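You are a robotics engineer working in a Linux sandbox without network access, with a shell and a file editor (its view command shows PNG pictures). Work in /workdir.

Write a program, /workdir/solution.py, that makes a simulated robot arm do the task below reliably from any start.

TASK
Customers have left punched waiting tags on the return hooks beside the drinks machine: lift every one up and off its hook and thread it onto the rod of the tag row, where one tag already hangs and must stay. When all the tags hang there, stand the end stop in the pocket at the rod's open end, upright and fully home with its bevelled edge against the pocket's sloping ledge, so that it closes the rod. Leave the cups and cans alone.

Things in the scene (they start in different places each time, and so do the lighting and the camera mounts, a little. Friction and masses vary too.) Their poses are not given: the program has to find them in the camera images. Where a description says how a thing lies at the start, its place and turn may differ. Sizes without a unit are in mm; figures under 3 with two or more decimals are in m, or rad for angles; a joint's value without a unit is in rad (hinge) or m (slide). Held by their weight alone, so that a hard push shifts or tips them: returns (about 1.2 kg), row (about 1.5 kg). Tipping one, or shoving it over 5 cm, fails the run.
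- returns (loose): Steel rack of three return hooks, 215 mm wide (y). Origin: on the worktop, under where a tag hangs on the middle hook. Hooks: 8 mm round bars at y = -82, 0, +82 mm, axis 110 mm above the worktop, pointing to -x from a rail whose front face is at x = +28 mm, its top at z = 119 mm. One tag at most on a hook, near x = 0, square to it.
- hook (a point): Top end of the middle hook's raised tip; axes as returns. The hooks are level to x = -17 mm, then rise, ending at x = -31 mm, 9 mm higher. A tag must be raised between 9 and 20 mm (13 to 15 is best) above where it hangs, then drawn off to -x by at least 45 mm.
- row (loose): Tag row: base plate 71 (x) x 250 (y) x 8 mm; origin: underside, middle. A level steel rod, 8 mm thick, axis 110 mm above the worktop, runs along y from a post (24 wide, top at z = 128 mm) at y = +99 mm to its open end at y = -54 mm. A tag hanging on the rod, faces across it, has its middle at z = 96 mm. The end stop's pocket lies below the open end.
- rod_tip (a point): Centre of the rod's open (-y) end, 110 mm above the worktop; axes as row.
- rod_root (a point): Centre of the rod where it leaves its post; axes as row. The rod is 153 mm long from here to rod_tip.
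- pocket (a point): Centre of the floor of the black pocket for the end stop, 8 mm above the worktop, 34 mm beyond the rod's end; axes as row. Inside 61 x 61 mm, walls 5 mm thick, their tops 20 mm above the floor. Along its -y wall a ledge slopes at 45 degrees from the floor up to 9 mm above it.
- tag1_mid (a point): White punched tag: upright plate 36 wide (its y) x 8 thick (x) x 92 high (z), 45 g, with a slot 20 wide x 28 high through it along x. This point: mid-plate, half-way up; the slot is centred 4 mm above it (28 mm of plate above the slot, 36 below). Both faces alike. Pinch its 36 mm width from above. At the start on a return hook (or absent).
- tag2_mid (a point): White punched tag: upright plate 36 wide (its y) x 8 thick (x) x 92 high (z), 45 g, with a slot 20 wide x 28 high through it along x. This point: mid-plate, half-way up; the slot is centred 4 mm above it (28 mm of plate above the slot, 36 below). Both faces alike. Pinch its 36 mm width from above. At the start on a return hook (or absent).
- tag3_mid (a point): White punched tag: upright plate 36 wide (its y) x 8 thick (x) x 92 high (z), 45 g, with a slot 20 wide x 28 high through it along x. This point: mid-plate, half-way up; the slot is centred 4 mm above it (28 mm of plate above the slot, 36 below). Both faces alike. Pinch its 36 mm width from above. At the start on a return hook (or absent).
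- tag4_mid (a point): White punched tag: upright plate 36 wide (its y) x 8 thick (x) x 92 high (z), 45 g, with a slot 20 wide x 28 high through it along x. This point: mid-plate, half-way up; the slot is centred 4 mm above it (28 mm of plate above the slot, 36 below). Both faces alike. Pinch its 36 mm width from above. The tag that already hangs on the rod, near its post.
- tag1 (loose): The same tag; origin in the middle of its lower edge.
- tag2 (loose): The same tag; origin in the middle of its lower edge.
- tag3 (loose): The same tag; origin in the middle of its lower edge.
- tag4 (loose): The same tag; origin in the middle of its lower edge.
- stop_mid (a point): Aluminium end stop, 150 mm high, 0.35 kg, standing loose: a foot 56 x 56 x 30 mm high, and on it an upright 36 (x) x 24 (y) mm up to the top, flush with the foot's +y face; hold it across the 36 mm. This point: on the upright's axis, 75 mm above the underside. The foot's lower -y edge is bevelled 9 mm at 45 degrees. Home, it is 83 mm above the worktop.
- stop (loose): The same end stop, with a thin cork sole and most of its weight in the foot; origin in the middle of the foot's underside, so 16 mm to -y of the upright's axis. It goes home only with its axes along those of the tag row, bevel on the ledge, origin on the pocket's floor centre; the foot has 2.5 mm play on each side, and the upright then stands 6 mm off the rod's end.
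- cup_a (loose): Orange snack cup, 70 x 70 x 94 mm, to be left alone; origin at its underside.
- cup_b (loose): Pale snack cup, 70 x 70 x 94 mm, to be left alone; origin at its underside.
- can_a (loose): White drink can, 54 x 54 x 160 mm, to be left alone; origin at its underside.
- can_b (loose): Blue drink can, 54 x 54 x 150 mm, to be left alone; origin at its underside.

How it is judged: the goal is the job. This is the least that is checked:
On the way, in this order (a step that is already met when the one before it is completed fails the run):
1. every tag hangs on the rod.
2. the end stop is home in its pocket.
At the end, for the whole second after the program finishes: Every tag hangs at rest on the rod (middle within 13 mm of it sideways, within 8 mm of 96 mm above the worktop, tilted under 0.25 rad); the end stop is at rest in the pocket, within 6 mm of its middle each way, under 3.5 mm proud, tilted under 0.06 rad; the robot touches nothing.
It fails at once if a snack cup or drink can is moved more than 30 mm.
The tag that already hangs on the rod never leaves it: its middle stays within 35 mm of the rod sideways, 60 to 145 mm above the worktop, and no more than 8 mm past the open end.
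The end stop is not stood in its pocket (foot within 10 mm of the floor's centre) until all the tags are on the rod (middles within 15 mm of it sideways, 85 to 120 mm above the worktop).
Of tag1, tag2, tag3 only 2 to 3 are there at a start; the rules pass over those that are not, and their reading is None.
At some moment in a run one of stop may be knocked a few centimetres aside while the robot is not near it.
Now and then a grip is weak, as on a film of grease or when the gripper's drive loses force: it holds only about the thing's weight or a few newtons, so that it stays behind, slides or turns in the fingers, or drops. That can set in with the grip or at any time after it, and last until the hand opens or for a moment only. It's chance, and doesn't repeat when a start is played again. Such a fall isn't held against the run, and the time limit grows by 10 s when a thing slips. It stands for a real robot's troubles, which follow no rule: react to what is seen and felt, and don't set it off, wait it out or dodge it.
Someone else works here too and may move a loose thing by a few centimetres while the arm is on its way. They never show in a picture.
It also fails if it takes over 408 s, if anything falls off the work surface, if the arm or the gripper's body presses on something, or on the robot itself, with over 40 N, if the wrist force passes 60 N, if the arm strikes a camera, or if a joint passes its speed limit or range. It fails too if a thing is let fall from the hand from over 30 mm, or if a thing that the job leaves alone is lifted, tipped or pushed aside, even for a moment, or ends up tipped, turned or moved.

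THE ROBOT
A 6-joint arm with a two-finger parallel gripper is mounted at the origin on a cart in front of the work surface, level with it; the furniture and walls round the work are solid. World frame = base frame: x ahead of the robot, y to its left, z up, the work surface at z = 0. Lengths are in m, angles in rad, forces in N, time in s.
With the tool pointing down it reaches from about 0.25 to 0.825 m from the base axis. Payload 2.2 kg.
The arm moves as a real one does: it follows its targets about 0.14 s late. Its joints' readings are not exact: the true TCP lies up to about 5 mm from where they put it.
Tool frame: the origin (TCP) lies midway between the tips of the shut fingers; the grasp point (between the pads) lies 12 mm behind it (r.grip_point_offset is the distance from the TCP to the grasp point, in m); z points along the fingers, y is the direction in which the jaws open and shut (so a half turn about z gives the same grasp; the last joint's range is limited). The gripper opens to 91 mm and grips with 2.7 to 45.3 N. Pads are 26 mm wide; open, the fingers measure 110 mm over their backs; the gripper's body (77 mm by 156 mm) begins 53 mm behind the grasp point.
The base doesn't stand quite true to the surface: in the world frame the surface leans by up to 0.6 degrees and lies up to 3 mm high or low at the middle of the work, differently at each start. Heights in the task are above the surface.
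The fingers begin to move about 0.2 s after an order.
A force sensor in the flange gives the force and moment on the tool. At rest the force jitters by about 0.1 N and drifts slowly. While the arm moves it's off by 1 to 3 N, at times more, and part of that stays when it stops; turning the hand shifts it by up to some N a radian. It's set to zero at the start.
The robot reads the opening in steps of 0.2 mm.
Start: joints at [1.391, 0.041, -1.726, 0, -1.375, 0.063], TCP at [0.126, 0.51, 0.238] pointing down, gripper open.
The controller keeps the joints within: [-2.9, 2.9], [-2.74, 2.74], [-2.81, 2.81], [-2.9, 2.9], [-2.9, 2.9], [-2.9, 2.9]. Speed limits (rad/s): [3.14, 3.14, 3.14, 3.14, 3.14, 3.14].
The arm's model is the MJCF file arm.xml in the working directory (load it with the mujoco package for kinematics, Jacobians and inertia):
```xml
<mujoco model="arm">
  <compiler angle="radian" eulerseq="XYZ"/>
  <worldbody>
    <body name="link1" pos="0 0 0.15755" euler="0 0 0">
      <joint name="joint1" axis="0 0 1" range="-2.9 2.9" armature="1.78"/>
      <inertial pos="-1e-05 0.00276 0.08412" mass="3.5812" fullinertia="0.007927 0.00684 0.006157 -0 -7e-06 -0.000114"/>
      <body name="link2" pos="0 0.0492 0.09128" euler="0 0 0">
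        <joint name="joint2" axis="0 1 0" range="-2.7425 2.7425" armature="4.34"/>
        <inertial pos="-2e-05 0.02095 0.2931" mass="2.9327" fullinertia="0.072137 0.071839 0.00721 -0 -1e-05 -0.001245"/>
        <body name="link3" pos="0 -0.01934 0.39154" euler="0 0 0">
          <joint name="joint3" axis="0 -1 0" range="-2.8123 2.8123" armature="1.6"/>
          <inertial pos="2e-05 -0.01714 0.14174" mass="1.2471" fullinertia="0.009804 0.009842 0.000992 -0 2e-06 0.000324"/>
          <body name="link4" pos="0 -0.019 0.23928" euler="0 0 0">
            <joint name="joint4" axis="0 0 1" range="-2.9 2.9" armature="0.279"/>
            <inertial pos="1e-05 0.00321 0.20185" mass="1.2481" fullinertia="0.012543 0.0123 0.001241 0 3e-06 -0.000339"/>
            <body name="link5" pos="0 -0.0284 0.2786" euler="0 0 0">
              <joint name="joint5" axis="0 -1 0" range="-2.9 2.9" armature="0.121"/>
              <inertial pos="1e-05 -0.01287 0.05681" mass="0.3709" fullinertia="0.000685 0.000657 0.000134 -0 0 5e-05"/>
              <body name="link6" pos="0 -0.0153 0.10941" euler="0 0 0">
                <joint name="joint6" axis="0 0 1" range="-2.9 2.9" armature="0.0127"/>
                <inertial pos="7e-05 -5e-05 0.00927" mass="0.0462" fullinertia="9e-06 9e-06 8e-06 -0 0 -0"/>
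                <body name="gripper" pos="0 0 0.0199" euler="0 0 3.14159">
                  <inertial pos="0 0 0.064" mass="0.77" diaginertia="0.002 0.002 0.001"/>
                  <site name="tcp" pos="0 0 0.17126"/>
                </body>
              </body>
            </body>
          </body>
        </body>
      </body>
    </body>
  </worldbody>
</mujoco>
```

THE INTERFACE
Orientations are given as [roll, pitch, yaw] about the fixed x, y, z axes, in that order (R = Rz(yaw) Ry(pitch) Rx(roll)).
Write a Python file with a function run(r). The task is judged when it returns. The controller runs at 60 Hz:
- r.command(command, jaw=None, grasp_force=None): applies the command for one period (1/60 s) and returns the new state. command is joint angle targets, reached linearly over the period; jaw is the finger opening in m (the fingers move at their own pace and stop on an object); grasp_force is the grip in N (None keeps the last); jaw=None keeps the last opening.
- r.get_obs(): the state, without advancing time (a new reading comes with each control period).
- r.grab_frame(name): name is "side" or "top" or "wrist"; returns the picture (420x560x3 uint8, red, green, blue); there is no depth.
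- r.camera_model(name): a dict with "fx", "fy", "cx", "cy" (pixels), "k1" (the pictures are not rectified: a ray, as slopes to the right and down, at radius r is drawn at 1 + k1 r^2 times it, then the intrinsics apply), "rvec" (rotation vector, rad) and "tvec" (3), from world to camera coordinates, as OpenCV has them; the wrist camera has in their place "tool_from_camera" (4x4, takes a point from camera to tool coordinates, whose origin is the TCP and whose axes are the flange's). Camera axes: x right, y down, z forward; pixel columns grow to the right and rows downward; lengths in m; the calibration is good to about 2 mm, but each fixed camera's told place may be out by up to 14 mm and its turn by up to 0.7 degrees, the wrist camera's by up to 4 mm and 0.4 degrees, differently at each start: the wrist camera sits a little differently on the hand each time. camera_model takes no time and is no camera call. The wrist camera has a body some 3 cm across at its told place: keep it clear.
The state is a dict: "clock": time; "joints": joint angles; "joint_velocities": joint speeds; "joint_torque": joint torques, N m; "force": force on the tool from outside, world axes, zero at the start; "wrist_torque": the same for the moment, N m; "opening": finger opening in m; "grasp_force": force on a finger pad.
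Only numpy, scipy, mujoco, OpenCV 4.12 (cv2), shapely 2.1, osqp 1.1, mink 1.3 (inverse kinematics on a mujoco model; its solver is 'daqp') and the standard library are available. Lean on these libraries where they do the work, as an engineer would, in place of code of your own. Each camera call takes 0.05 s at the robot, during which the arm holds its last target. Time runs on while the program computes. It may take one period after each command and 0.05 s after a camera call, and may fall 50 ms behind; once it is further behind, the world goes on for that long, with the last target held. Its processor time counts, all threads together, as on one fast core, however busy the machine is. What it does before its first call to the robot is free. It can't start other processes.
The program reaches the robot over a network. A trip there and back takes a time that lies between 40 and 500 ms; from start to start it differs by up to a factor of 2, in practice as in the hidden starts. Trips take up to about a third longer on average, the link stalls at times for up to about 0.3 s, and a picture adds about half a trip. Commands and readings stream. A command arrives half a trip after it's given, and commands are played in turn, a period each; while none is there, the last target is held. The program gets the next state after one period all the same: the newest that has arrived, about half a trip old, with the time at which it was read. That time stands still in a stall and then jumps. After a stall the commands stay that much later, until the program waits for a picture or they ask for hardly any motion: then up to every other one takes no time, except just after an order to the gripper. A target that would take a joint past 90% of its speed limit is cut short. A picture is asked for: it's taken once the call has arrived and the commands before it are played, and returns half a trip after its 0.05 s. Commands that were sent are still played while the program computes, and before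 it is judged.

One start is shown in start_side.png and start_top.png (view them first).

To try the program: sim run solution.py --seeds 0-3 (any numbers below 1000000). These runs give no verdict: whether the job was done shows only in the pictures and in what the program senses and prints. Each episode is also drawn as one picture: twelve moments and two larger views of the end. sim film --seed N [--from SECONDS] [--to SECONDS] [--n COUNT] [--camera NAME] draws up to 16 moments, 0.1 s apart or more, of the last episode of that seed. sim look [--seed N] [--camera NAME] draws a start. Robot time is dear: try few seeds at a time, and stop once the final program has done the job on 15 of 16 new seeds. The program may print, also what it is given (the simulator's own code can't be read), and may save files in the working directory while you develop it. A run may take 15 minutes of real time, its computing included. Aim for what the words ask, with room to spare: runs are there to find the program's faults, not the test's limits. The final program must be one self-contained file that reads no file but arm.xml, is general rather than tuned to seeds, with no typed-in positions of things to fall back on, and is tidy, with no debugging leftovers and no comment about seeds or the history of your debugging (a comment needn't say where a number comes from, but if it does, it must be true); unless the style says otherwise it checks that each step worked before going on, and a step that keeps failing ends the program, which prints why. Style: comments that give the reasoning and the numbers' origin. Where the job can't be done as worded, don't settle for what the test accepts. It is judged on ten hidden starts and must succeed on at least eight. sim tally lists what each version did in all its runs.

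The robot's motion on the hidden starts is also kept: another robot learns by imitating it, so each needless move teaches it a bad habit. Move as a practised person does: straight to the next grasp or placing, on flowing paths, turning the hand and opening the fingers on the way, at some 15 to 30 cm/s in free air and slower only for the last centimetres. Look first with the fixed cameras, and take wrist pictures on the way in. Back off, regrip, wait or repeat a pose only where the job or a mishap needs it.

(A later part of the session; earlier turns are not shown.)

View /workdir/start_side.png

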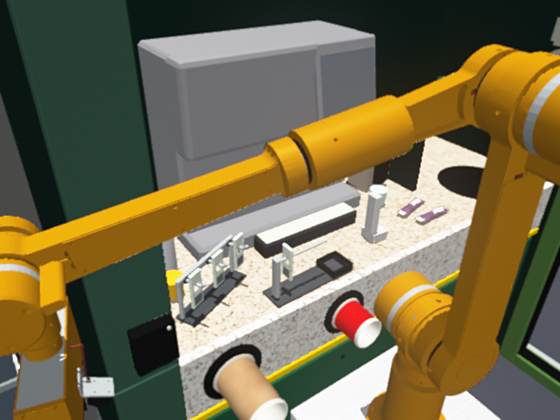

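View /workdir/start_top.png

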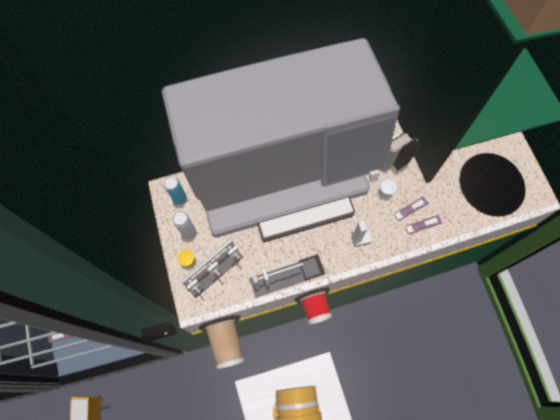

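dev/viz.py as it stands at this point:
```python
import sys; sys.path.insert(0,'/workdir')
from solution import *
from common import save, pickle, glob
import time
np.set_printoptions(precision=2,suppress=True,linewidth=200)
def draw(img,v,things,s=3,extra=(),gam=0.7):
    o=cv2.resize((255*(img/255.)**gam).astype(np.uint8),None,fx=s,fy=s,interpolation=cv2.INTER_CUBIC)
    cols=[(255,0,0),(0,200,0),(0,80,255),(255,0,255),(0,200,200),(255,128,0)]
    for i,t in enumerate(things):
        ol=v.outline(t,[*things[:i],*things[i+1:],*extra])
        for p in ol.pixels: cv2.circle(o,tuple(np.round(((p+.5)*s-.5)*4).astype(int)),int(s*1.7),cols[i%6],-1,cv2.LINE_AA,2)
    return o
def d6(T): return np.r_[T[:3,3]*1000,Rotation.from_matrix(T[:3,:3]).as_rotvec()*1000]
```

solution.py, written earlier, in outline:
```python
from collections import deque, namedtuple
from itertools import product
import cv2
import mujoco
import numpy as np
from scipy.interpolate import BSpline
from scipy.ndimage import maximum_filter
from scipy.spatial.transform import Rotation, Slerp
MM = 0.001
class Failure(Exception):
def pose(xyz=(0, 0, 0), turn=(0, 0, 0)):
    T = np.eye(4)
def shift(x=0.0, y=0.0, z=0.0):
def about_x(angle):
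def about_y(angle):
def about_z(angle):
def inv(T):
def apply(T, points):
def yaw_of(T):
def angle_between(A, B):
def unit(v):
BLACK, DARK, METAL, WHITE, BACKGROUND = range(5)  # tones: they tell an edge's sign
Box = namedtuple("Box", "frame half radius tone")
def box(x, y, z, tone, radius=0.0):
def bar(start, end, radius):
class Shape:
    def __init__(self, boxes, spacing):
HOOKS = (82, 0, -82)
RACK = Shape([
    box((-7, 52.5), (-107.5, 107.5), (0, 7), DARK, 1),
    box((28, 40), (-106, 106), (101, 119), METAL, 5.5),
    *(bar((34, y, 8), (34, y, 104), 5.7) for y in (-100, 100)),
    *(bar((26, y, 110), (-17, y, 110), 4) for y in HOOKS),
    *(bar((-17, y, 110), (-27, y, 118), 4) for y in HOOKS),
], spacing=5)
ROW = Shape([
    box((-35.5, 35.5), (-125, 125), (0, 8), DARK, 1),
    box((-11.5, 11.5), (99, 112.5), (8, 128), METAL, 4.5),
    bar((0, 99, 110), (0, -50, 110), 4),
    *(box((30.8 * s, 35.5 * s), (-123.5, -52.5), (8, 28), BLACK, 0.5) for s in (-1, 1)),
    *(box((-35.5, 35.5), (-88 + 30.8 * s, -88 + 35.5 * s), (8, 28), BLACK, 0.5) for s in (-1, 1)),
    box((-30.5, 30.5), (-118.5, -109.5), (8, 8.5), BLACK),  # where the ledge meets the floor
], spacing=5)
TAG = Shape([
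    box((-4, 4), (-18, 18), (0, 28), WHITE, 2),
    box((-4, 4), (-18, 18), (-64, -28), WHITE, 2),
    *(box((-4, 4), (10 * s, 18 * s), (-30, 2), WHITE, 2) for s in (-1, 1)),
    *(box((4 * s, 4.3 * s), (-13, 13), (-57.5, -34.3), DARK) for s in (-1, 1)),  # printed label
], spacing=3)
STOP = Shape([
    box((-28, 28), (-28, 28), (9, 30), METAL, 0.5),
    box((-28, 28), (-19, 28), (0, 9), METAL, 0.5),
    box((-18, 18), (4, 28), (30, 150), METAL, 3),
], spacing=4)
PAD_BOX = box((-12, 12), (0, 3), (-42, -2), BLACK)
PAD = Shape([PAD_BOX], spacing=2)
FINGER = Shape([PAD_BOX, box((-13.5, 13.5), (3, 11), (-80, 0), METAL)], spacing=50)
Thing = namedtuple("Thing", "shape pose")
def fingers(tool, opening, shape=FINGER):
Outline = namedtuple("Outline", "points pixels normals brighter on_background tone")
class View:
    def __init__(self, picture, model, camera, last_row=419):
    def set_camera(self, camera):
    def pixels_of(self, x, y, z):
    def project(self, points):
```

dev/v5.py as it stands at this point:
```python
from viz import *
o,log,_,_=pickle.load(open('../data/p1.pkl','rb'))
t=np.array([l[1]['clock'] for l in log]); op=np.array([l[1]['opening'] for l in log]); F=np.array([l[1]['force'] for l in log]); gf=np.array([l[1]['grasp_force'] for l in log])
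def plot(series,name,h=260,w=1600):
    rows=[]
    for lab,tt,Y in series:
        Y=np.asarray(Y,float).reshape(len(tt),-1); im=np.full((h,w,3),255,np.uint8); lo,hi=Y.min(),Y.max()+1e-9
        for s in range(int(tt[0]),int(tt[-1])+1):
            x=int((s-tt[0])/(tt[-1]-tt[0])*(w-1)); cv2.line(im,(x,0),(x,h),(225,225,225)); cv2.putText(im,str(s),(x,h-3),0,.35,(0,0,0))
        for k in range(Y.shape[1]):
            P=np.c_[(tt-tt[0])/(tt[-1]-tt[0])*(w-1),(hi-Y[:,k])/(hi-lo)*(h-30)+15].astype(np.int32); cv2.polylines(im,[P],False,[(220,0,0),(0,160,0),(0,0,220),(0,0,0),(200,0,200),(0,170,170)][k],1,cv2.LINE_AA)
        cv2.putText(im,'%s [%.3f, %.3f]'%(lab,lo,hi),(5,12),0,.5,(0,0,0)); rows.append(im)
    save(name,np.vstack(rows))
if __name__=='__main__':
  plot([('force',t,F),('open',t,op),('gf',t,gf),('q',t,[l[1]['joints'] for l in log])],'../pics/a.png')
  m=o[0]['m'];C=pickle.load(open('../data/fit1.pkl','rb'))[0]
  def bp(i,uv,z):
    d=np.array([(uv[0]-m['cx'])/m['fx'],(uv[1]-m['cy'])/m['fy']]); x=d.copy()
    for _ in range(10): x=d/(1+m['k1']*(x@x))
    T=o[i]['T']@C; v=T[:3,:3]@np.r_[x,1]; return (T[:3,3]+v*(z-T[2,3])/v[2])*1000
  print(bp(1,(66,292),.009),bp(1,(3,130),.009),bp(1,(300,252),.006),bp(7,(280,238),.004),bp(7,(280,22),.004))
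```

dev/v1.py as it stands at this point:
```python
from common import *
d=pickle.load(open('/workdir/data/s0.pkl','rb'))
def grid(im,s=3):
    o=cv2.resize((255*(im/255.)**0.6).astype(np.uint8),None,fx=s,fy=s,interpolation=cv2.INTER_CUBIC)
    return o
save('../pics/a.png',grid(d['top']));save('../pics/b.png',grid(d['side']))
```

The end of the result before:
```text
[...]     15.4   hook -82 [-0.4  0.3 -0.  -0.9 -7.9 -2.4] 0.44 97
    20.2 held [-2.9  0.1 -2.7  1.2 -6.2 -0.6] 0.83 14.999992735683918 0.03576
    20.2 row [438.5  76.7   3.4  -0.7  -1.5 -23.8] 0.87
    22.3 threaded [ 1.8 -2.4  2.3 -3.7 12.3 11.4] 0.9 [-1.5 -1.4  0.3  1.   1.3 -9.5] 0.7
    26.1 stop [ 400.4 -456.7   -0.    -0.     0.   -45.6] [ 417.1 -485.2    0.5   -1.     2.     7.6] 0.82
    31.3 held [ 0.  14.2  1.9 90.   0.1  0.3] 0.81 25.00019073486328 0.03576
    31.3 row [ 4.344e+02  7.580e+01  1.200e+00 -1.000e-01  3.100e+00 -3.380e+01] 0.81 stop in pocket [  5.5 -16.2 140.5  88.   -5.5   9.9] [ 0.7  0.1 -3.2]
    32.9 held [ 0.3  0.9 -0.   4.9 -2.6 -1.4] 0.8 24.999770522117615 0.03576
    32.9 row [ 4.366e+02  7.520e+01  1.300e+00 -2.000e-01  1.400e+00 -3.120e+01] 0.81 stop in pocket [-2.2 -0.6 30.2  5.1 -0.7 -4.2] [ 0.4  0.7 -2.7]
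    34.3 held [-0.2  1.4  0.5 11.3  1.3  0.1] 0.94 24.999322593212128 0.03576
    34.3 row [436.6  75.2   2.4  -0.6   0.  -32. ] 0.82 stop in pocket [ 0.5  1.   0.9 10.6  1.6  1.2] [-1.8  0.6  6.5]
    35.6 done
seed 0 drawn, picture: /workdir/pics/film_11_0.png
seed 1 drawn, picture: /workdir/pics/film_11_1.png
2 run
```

```bash
cd /workdir/dev; cat > rv.py <<'E'
from viz import *
import solution as S
class R0:
    def get_obs(s): return {'joints':np.zeros(6)}
import os; os.chdir('/workdir'); A=Arm(R0()); os.chdir('dev')
def load(s): return pickle.load(open('/workdir/data/run%s.pkl'%s,'rb'))
def plot(series,name,h=220,w=1600):
    rows=[]
    for lab,tt,Y in series:
        Y=np.asarray(Y,float).reshape(len(tt),-1); im=np.full((h,w,3),255,np.uint8); lo,hi=Y.min(),Y.max()+1e-9
        for s in range(int(tt[0]),int(tt[-1])+1):
            x=int((s-tt[0])/(tt[-1]-tt[0])*(w-1)); cv2.line(im,(x,0),(x,h),(225,225,225)); cv2.putText(im,str(s),(x,h-3),0,.35,(0,0,0))
        for k in range(Y.shape[1]):
            P=np.c_[(tt-tt[0])/(tt[-1]-tt[0])*(w-1),(hi-Y[:,k])/(hi-lo)*(h-30)+15].astype(np.int32); cv2.polylines(im,[P],False,[(220,0,0),(0,160,0),(0,0,220),(0,0,0),(200,0,200),(0,170,170)][k],1,cv2.LINE_AA)
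        cv2.putText(im,'%s [%.3f, %.3f]'%(lab,lo,hi),(5,12),0,.5,(0,0,0)); rows.append(im)
    save(name,np.vstack(rows))
def trace(s,name,t0=0,t1=1e9):
    log=[l for l in load(s)[0] if t0<=l[2]['clock']<=t1]; g=lambda k:np.array([l[2][k] for l in log]); t=g('clock'); P=np.array([A.forward(q)[:3,3] for q in g('joints')])
    sp=np.linalg.norm(np.diff(P,axis=0,prepend=P[:1]),axis=1)/np.maximum(np.diff(t,prepend=t[0]),1/60)
    plot([('xyz',t,P),('speed',t,sp),('force',t,g('force')),('torque',t,g('wrist_torque')),('open',t,g('opening')),('gf',t,g('grasp_force'))],name)
def sheet(s,name,idx=None,sc=1,cols=3):
    log,pics,fits=load(s); ims=[]
    for i,p in enumerate(pics):
        if (idx is None and (p[0]!='wrist' or i<3)) or (idx is not None and i not in idx): continue
        fs=[f for f in fits if f[0]==i]; o=cv2.resize((255*(p[1]/255.)**.75).astype(np.uint8),None,fx=sc,fy=sc,interpolation=cv2.INTER_CUBIC); keep=[]
        for f in sorted(fs,key=lambda f:-f[5][0]):
            if f[5][0]>.33 and not any(k[2]==f[2] and (f[2]!='TAG' or np.linalg.norm((k[3]-f[3])[:3,3])<.02) for k in keep): keep.append(f)
        for f in keep:
            v=View(p[1],p[2],f[1]); ol=v.outline(Thing(getattr(S,f[2]),f[3]),[Thing(getattr(S,a),b) for a,b in f[4]])
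            for q in ol.pixels: cv2.circle(o,tuple(np.round(((q+.5)*sc-.5)*4).astype(int)),int(2+sc),{'TAG':(0,60,255),'STOP':(255,0,255)}.get(f[2],(255,0,0)),-1,cv2.LINE_AA,2)
        cv2.putText(o,'%d t=%.1f '%(i,p[3]['clock'])+' '.join('%s %.2f'%(f[2],f[5][0]) for f in keep),(4,o.shape[0]-8),0,.45,(255,255,255)); ims.append(o)
    while len(ims)%cols: ims.append(ims[0]*0)
    save(name,np.vstack([np.hstack(ims[i:i+cols]) for i in range(0,len(ims),cols)]))
E
python -c "
from rv import *
import glob
try:
  log=load(0)[0]
  for l in log[-200::10]: print(round(l[2]['clock'],2),to_coordinates(A.forward(l[2]['joints']))*1000,l[2]['force'],l[2]['wrist_torque'],l[2]['opening'])
  sheet(0,'../pics/b.png')
except Exception as e: print(e)
trace(1,'../pics/a.png'); sheet(1,'../pics/c.png')"; cat ../data/last.txt | grep REC; cd ..; sim film --seed 0 --from 36 --to 40.6 --n 6 --camera wrist
```

View /workdir/pics/film_11_0.png

View /workdir/pics/a.png

View /workdir/pics/c.png

```text
[Errno 2] No such file or directory: '/workdir/data/run0.pkl'
    REC /workdir/data/r_0.21869_218860.pkl
picture: /workdir/pics/part_0_0.png
```

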